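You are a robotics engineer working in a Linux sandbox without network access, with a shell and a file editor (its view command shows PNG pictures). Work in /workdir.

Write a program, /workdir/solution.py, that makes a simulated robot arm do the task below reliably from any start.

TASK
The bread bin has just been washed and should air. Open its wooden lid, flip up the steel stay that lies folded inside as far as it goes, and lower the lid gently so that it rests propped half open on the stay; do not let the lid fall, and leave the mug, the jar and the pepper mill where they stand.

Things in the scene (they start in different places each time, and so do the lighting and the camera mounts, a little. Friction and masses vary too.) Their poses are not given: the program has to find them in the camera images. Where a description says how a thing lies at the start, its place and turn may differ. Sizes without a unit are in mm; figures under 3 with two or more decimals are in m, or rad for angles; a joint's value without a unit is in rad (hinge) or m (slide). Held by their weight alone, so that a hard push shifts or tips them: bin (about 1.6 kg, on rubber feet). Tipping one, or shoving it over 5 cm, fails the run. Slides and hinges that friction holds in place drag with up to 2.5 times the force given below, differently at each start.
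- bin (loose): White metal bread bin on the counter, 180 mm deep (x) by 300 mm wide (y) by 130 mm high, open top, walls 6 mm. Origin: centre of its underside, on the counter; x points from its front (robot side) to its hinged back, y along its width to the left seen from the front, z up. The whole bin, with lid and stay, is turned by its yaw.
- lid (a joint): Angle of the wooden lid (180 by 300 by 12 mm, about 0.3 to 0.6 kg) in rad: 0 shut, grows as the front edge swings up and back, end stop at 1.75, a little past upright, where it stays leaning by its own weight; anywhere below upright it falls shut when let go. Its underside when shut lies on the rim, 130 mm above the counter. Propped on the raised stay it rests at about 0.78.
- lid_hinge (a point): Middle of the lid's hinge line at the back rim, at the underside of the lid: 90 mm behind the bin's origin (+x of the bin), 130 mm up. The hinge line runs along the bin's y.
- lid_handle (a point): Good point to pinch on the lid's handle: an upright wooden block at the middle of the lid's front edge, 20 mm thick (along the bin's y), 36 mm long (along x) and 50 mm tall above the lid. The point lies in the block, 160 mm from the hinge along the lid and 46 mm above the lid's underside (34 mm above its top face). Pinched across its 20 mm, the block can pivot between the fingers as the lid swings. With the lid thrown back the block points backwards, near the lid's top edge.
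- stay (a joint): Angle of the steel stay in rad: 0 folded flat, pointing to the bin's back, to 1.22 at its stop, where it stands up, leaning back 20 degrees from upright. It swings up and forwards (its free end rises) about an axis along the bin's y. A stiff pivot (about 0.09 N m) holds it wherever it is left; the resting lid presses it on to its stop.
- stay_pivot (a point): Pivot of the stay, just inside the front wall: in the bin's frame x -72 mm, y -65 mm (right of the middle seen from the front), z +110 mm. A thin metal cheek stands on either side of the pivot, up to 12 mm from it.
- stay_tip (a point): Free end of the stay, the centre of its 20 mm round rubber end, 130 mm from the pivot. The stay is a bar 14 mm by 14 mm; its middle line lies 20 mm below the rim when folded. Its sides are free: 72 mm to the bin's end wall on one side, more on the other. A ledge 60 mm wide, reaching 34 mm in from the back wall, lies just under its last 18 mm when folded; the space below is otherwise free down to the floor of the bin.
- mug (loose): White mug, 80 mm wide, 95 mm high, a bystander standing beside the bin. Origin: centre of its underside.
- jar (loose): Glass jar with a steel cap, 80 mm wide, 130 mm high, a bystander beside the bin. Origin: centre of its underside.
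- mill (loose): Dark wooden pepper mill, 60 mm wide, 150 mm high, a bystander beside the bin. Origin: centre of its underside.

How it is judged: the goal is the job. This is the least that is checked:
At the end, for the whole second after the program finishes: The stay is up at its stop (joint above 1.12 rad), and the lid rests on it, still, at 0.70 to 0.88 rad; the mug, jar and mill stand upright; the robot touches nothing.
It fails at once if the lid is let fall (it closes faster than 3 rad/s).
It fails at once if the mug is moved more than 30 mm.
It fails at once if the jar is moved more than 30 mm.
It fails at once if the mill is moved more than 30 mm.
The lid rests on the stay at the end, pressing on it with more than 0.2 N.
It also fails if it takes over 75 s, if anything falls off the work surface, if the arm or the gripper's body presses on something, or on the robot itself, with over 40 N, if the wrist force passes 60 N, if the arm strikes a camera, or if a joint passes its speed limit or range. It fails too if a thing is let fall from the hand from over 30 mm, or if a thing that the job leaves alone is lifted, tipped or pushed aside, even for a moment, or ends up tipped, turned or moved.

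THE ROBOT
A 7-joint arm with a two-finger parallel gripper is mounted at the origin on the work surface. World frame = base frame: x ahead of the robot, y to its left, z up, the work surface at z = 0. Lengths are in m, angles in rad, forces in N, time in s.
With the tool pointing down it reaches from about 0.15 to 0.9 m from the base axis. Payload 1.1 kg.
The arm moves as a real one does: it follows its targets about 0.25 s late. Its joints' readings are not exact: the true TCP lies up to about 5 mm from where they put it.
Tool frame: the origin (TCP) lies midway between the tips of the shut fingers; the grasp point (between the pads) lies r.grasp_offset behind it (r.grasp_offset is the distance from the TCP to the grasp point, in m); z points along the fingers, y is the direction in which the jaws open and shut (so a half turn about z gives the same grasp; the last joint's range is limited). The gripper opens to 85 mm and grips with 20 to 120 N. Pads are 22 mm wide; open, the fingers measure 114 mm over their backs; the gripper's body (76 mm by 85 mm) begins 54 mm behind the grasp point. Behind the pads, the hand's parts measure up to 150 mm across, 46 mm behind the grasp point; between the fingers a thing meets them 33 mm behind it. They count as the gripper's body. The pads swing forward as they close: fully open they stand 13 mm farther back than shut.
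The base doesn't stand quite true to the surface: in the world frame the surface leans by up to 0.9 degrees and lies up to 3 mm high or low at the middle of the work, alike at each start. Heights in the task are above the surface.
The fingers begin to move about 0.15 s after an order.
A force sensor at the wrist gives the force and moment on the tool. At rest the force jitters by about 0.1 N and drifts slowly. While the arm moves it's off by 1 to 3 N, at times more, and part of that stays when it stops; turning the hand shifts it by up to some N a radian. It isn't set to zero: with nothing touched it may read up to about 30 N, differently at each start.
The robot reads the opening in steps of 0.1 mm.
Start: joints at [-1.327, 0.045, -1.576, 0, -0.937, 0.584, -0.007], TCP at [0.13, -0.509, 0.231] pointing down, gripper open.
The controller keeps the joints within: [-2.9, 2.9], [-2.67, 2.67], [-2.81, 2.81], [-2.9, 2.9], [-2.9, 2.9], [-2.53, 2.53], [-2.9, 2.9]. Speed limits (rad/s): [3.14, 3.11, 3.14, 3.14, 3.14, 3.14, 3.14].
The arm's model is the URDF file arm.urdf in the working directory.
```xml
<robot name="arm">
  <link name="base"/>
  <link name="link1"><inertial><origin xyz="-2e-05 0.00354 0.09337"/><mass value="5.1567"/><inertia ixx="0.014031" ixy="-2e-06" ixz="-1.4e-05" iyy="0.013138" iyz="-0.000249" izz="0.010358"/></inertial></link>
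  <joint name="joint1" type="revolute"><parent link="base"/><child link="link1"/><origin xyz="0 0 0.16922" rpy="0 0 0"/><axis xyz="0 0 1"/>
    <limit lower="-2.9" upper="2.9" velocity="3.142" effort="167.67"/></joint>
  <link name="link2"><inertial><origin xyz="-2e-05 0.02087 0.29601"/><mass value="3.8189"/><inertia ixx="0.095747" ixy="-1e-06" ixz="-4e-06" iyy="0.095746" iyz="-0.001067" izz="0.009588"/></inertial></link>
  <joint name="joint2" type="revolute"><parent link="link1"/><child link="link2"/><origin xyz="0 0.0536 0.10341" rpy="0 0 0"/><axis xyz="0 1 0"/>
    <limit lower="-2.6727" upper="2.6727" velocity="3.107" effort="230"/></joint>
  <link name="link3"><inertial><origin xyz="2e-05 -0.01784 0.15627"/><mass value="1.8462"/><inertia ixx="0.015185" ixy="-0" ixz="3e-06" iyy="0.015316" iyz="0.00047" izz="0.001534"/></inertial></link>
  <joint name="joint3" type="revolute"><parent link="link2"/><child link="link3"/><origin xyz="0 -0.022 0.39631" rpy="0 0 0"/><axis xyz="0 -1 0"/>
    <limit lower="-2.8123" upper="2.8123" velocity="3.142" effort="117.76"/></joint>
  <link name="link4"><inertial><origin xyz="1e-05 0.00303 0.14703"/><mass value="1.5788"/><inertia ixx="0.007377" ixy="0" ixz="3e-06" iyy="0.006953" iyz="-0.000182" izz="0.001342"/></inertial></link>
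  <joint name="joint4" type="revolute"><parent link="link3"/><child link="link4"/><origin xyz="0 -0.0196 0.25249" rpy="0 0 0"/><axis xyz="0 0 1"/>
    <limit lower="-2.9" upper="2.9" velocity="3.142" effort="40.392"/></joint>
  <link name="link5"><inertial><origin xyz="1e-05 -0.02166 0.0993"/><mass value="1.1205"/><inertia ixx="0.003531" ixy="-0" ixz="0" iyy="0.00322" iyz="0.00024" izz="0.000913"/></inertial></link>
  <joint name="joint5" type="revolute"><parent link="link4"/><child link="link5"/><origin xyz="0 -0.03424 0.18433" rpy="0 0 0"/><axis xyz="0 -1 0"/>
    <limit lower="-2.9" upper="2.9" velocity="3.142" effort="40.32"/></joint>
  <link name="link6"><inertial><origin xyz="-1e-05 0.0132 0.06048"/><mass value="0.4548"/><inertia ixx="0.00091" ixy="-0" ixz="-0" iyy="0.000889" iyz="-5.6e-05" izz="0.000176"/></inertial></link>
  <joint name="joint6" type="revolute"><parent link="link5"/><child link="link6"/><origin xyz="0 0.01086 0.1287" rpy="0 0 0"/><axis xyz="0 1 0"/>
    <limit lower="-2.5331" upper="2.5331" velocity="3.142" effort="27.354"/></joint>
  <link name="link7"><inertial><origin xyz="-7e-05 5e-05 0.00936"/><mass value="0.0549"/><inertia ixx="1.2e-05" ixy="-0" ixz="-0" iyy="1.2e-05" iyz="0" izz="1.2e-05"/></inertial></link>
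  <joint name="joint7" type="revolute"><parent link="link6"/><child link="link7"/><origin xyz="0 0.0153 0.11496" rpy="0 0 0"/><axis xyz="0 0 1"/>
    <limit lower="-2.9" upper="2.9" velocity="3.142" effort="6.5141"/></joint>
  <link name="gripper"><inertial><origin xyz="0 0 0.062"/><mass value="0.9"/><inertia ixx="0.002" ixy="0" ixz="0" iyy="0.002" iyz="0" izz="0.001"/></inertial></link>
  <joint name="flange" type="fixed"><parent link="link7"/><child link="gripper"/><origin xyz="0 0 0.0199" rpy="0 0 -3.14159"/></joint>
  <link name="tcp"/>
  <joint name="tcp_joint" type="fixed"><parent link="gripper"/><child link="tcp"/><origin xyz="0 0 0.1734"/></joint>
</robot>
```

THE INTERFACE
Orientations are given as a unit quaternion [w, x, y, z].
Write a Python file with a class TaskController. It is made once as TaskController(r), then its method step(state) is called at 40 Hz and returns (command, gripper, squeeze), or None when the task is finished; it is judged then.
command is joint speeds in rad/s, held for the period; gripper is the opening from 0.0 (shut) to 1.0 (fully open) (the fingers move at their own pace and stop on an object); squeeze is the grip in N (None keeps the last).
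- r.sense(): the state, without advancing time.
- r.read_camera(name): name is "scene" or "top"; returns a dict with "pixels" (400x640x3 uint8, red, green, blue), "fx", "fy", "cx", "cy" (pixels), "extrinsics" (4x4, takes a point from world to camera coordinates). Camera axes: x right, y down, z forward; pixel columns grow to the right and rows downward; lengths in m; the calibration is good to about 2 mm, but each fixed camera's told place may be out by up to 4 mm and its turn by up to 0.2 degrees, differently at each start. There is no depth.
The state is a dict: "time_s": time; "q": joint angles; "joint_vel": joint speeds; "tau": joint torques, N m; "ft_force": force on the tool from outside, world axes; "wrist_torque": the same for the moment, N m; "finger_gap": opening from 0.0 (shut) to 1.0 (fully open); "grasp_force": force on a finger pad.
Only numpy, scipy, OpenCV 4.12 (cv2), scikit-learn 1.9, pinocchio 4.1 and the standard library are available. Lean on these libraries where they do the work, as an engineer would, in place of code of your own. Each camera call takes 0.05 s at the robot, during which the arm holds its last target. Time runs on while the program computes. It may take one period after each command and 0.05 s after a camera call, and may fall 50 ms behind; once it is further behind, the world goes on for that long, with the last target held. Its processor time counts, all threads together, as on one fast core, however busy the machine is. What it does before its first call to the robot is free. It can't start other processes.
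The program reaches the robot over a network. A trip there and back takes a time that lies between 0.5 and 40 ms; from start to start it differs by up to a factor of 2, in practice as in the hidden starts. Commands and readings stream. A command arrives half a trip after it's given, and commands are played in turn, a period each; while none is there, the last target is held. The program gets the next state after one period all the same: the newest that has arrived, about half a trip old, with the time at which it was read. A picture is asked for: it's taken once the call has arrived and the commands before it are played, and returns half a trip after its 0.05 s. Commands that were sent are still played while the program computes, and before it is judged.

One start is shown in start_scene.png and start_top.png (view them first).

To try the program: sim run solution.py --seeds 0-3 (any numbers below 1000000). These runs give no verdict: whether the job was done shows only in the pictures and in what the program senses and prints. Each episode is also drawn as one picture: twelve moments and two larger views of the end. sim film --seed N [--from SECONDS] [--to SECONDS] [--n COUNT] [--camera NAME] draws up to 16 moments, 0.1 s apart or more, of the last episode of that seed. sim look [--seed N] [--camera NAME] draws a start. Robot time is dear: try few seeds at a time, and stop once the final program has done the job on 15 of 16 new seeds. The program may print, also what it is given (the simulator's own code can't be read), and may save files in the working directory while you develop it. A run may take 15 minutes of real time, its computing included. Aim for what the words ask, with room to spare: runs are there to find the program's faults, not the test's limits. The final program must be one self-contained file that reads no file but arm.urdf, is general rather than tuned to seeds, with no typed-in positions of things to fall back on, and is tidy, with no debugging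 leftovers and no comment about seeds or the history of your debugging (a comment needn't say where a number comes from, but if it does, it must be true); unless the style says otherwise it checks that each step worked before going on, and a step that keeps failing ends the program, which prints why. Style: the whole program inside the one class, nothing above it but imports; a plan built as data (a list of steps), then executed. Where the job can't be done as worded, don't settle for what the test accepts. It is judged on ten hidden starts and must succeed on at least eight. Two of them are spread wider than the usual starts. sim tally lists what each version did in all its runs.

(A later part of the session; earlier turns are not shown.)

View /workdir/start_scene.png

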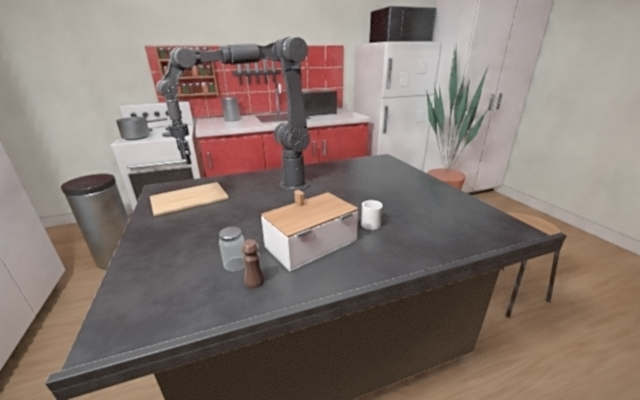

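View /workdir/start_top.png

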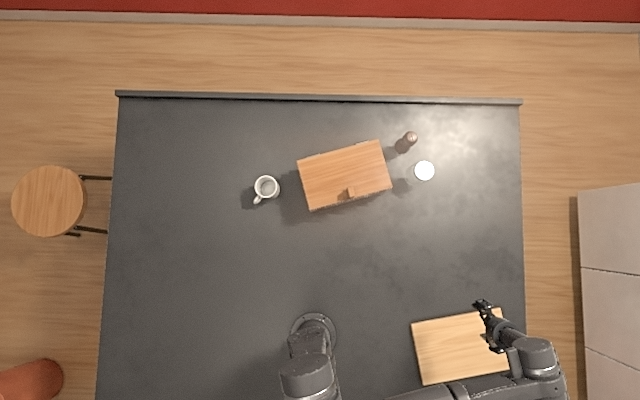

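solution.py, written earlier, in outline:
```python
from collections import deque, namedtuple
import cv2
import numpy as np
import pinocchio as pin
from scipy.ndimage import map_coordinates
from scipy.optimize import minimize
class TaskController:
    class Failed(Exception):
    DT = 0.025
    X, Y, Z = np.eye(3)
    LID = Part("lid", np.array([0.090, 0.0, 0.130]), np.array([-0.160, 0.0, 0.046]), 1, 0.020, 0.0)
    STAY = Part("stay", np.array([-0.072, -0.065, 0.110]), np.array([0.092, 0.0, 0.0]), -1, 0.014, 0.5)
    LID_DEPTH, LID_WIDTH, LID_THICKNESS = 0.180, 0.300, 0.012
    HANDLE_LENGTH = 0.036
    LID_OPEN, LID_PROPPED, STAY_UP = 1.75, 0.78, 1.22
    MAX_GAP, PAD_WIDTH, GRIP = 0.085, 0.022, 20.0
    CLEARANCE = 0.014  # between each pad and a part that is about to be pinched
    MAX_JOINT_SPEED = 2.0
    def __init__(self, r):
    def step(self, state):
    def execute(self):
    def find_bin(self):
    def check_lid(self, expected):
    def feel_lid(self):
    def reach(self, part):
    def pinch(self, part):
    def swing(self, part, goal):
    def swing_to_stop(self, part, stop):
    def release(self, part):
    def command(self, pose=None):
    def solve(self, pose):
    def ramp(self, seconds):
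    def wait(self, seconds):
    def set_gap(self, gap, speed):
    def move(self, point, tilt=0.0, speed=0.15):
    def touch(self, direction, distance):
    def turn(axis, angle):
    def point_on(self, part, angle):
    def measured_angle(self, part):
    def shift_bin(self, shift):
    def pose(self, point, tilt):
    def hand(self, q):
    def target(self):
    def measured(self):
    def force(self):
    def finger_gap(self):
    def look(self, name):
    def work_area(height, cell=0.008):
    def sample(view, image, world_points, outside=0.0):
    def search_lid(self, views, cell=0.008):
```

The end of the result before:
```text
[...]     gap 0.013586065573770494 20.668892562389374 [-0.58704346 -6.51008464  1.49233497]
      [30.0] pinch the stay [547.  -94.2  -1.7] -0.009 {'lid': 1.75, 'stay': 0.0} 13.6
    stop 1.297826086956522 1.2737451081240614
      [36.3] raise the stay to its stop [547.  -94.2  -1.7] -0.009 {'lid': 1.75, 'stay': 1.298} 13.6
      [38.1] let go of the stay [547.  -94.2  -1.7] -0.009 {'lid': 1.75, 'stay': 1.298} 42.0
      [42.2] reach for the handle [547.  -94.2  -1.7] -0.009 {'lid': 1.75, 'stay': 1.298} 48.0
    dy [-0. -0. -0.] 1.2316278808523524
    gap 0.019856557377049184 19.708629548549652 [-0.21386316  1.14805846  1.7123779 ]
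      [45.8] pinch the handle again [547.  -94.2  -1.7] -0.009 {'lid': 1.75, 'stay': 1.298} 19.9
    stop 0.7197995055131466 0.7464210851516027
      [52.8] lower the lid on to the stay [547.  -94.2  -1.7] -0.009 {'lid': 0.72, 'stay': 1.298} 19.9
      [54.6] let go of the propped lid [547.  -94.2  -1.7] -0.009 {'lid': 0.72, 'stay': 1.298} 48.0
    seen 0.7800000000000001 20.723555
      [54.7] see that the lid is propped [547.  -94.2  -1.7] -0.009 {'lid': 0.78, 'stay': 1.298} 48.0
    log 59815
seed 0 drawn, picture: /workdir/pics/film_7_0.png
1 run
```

```bash
cd /workdir; cat > pl.py <<'E'
import pickle,sys,numpy as np,cv2
from solution import TaskController as T
class R: grasp_offset=.0187
c=T(R());log,views=pickle.load(open(f'data/r{sys.argv[1]}.pkl','rb'))
t=np.array([l[1]['time_s'] for l in log]);Rz=c.turn(c.Z,-log[-1][5]);o=log[-1][4]
F=np.array([Rz@l[1]['ft_force'] for l in log]);F-=F[0]
M=np.array([Rz@l[1]['wrist_torque'] for l in log]);M-=M[0]
P=np.array([Rz@(c.hand(l[1]['q']).translation-o) for l in log])*1e3
Q=np.array([Rz@(c.hand(l[2]).translation-o) for l in log])*1e3
G=np.array([[l[1]['finger_gap']*85,l[3]*1e3,l[1]['grasp_force']] for l in log])
if __name__=='__main__':
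  a,b=(float(sys.argv[2]),float(sys.argv[3])) if len(sys.argv)>2 else (0,t[-1])
  m=(t>=a)&(t<=b);W,H=1800,300;out=[]
  for n,Y in(('F',F),('M',M),('P',P),('target-P',np.clip(Q-P,-6,6)),('gap',G)):
    im=np.full((H,W,3),255,np.uint8);y=Y[m];lo,hi=y.min(),y.max();X=lambda t:50+(t-a)/(b-a)*(W-60);V=lambda v:H-15-(v-lo)/(hi-lo)*(H-30)
    s=10**np.floor(np.log10((hi-lo)/3));s*=2 if (hi-lo)/s>14 else 1
    for v in np.arange(np.ceil(lo/s)*s,hi,s): cv2.line(im,(50,int(V(v))),(W,int(V(v))),(225,)*3);cv2.putText(im,'%g'%round(v,3),(2,int(V(v))),0,.4,(0,0,0))
    for v in np.arange(np.ceil(a),b,1 if b-a<30 else 2): cv2.line(im,(int(X(v)),0),(int(X(v)),H),(225,)*3);cv2.putText(im,'%g'%v,(int(X(v)),H-2),0,.4,(0,0,0))
    for k,col in enumerate(((0,0,255),(0,150,0),(255,0,0))): cv2.polylines(im,[np.c_[X(t[m]),V(y[:,k])].astype(np.int32)],False,col,1,cv2.LINE_AA)
    cv2.putText(im,n,(60,15),0,.6,(0,0,0));out.append(im)
  cv2.imwrite('m.png',np.vstack(out))
E
python3 pl.py 59815
```

View /workdir/pics/film_7_0.png

View /workdir/m.png

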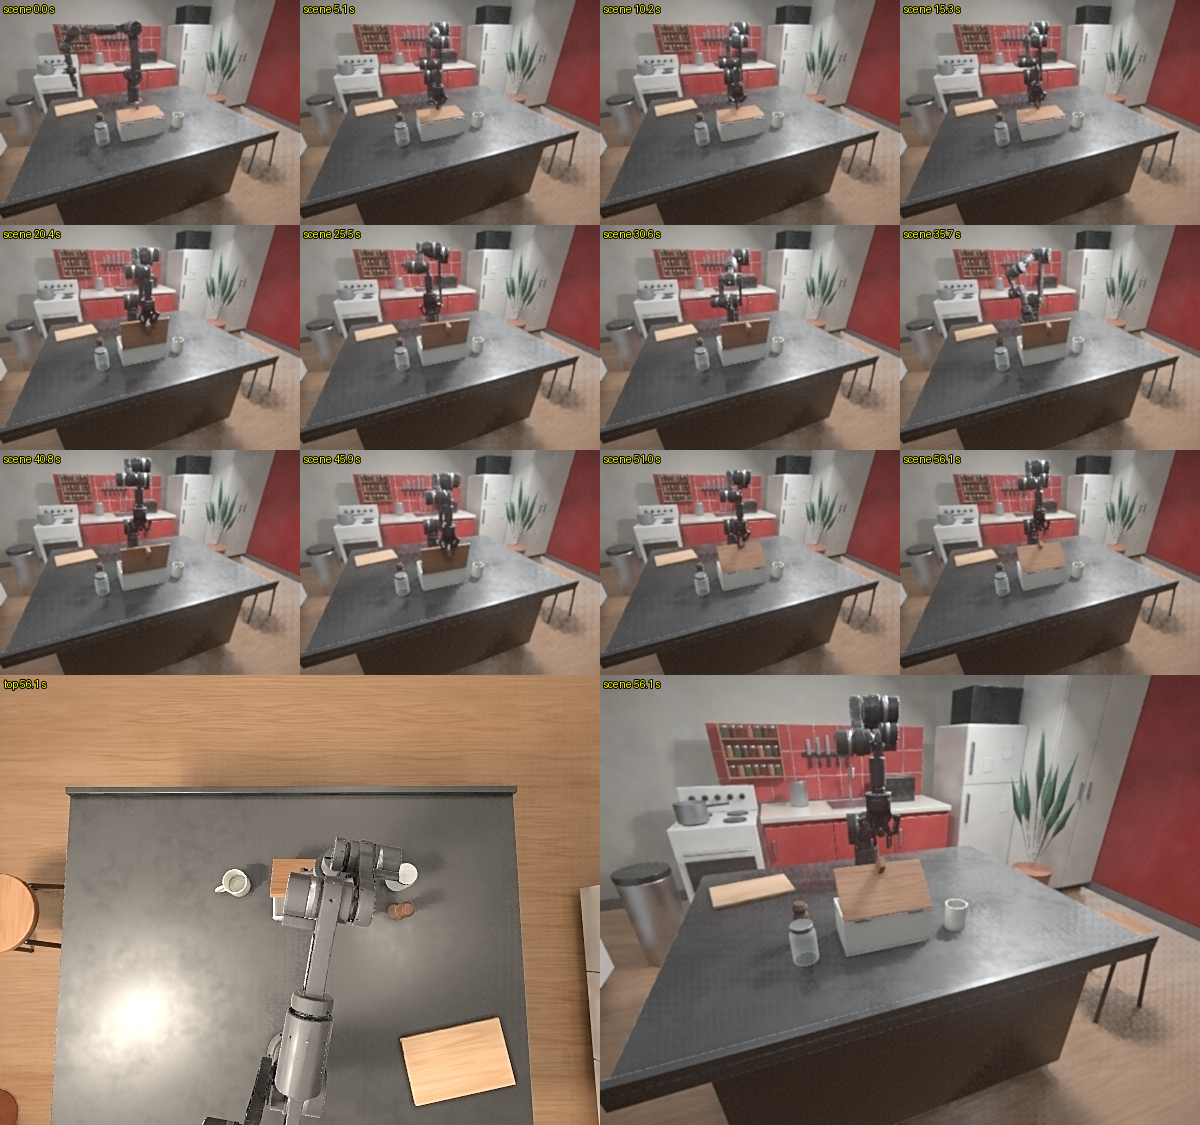

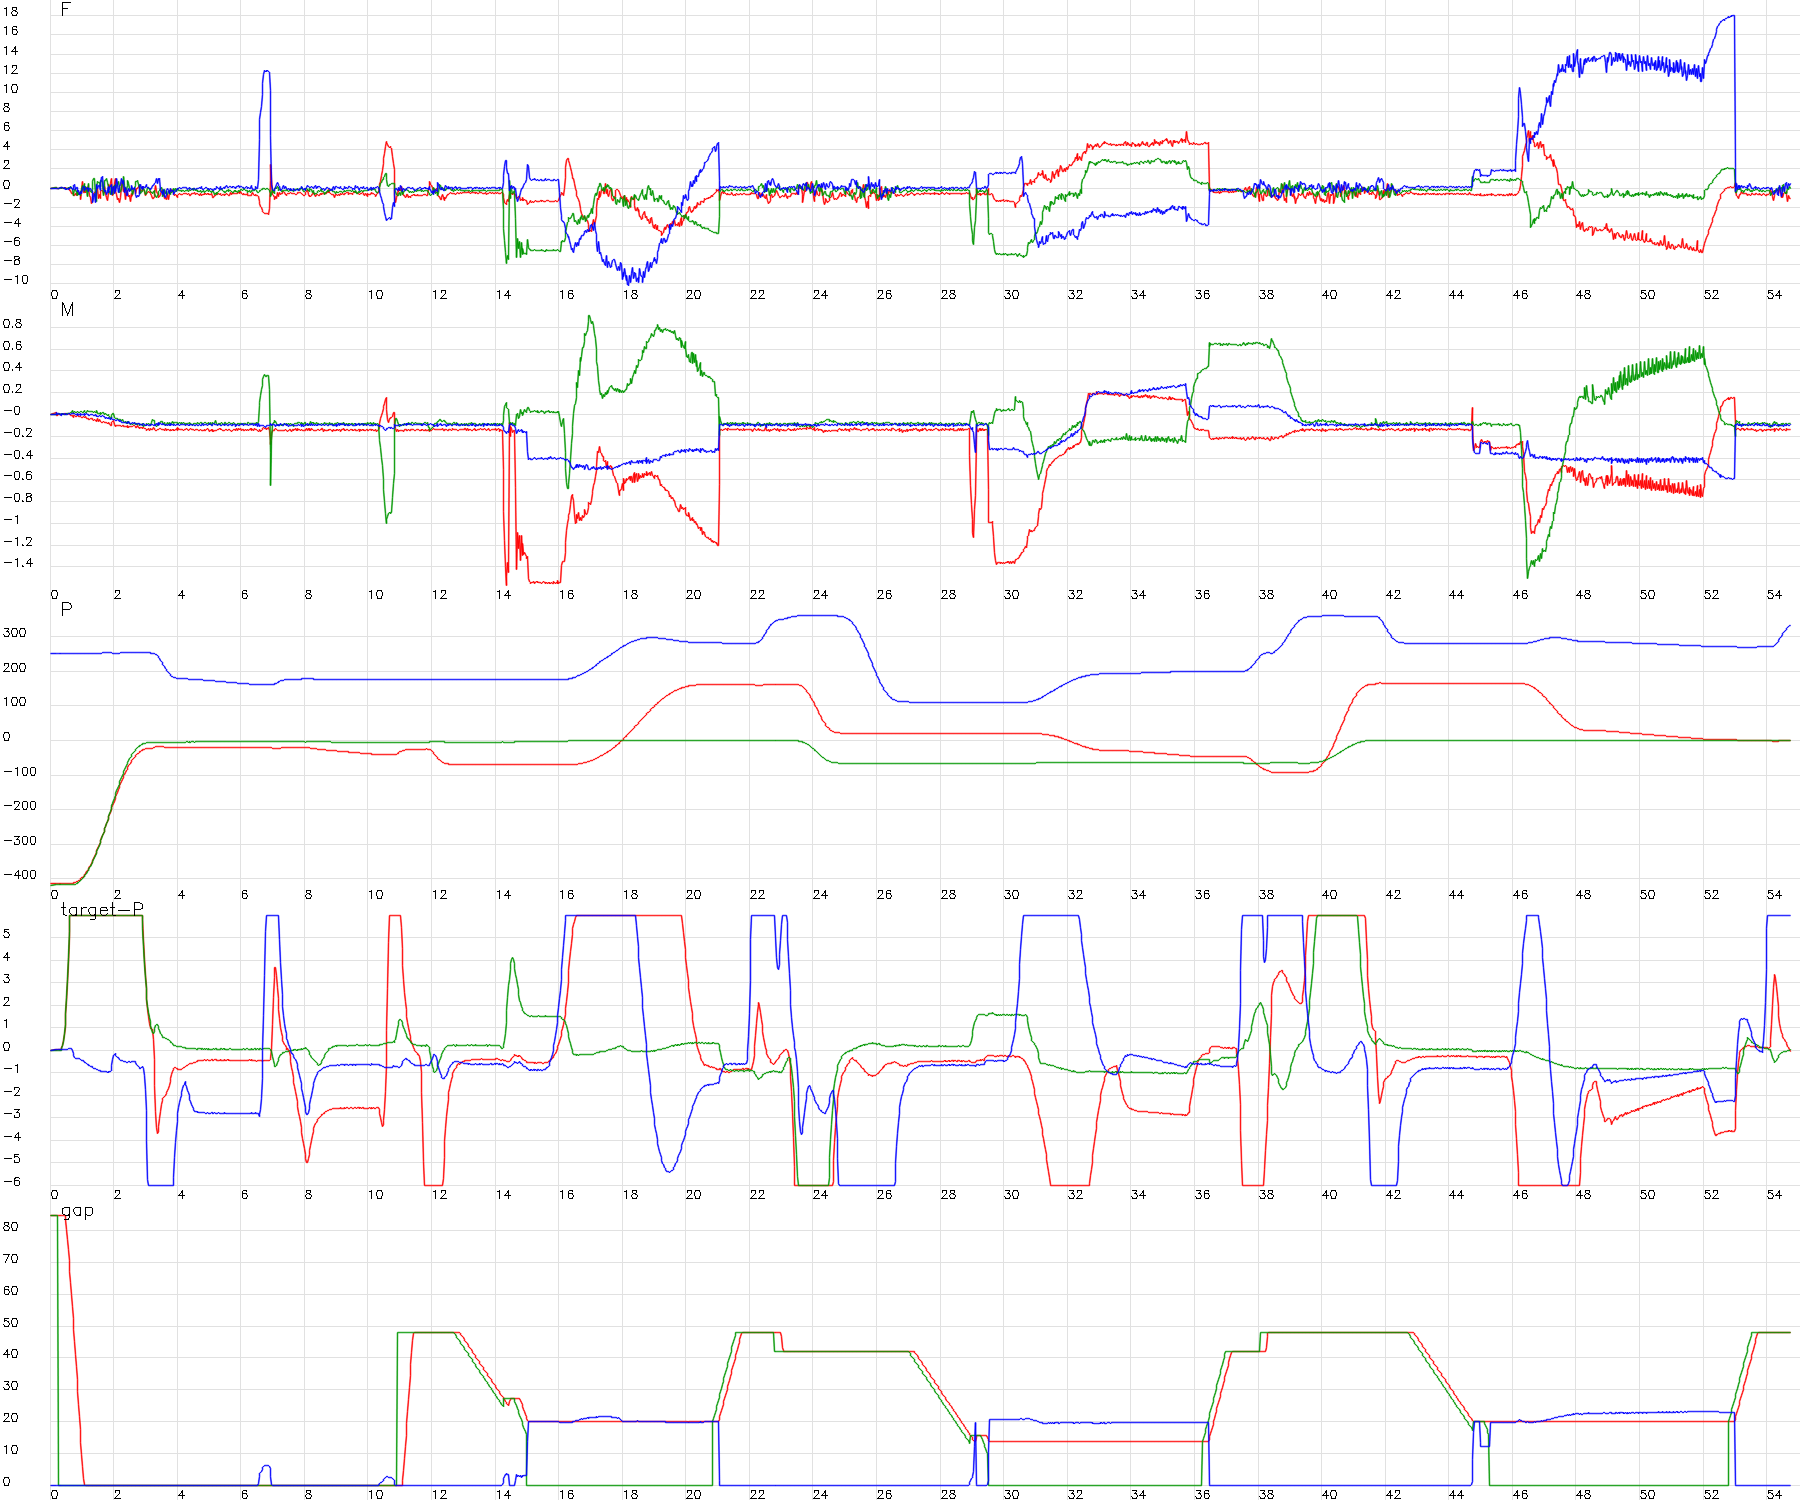

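```bash
cd /workdir; python3 pl.py 59815 28 38; cp m.png m1.png; python3 pl.py 59815 6 17; cp m.png m2.png; cat > vw.py <<'E'
import pickle,sys,numpy as np,cv2
rows=[]
for k in sys.argv[1:]:
  log,views=pickle.load(open(f'data/r{k}.pkl','rb'))
  r=[]
  for n,_,v,o,yaw in views:
    if n!='scene':continue
    p=v['extrinsics']@np.r_[log[-1][4]+[0,0,.15],1];u=int(p[0]/p[2]*v['fx']+v['cx']);w=int(p[1]/p[2]*v['fy']+v['cy'])
    r.append(cv2.resize(v['pixels'][w-75:w+75,u-75:u+75,::-1],None,fx=4,fy=4,interpolation=cv2.INTER_CUBIC))
  rows.append(np.vstack([np.hstack(r),np.hstack([np.clip(128+3*(x.astype(int)-r[0]),0,255).astype(np.uint8) for x in r])]))
cv2.imwrite('m3.png',np.vstack(rows))
E
python3 vw.py 59815
```

View /workdir/m1.png

View /workdir/m2.png

View /workdir/m3.png

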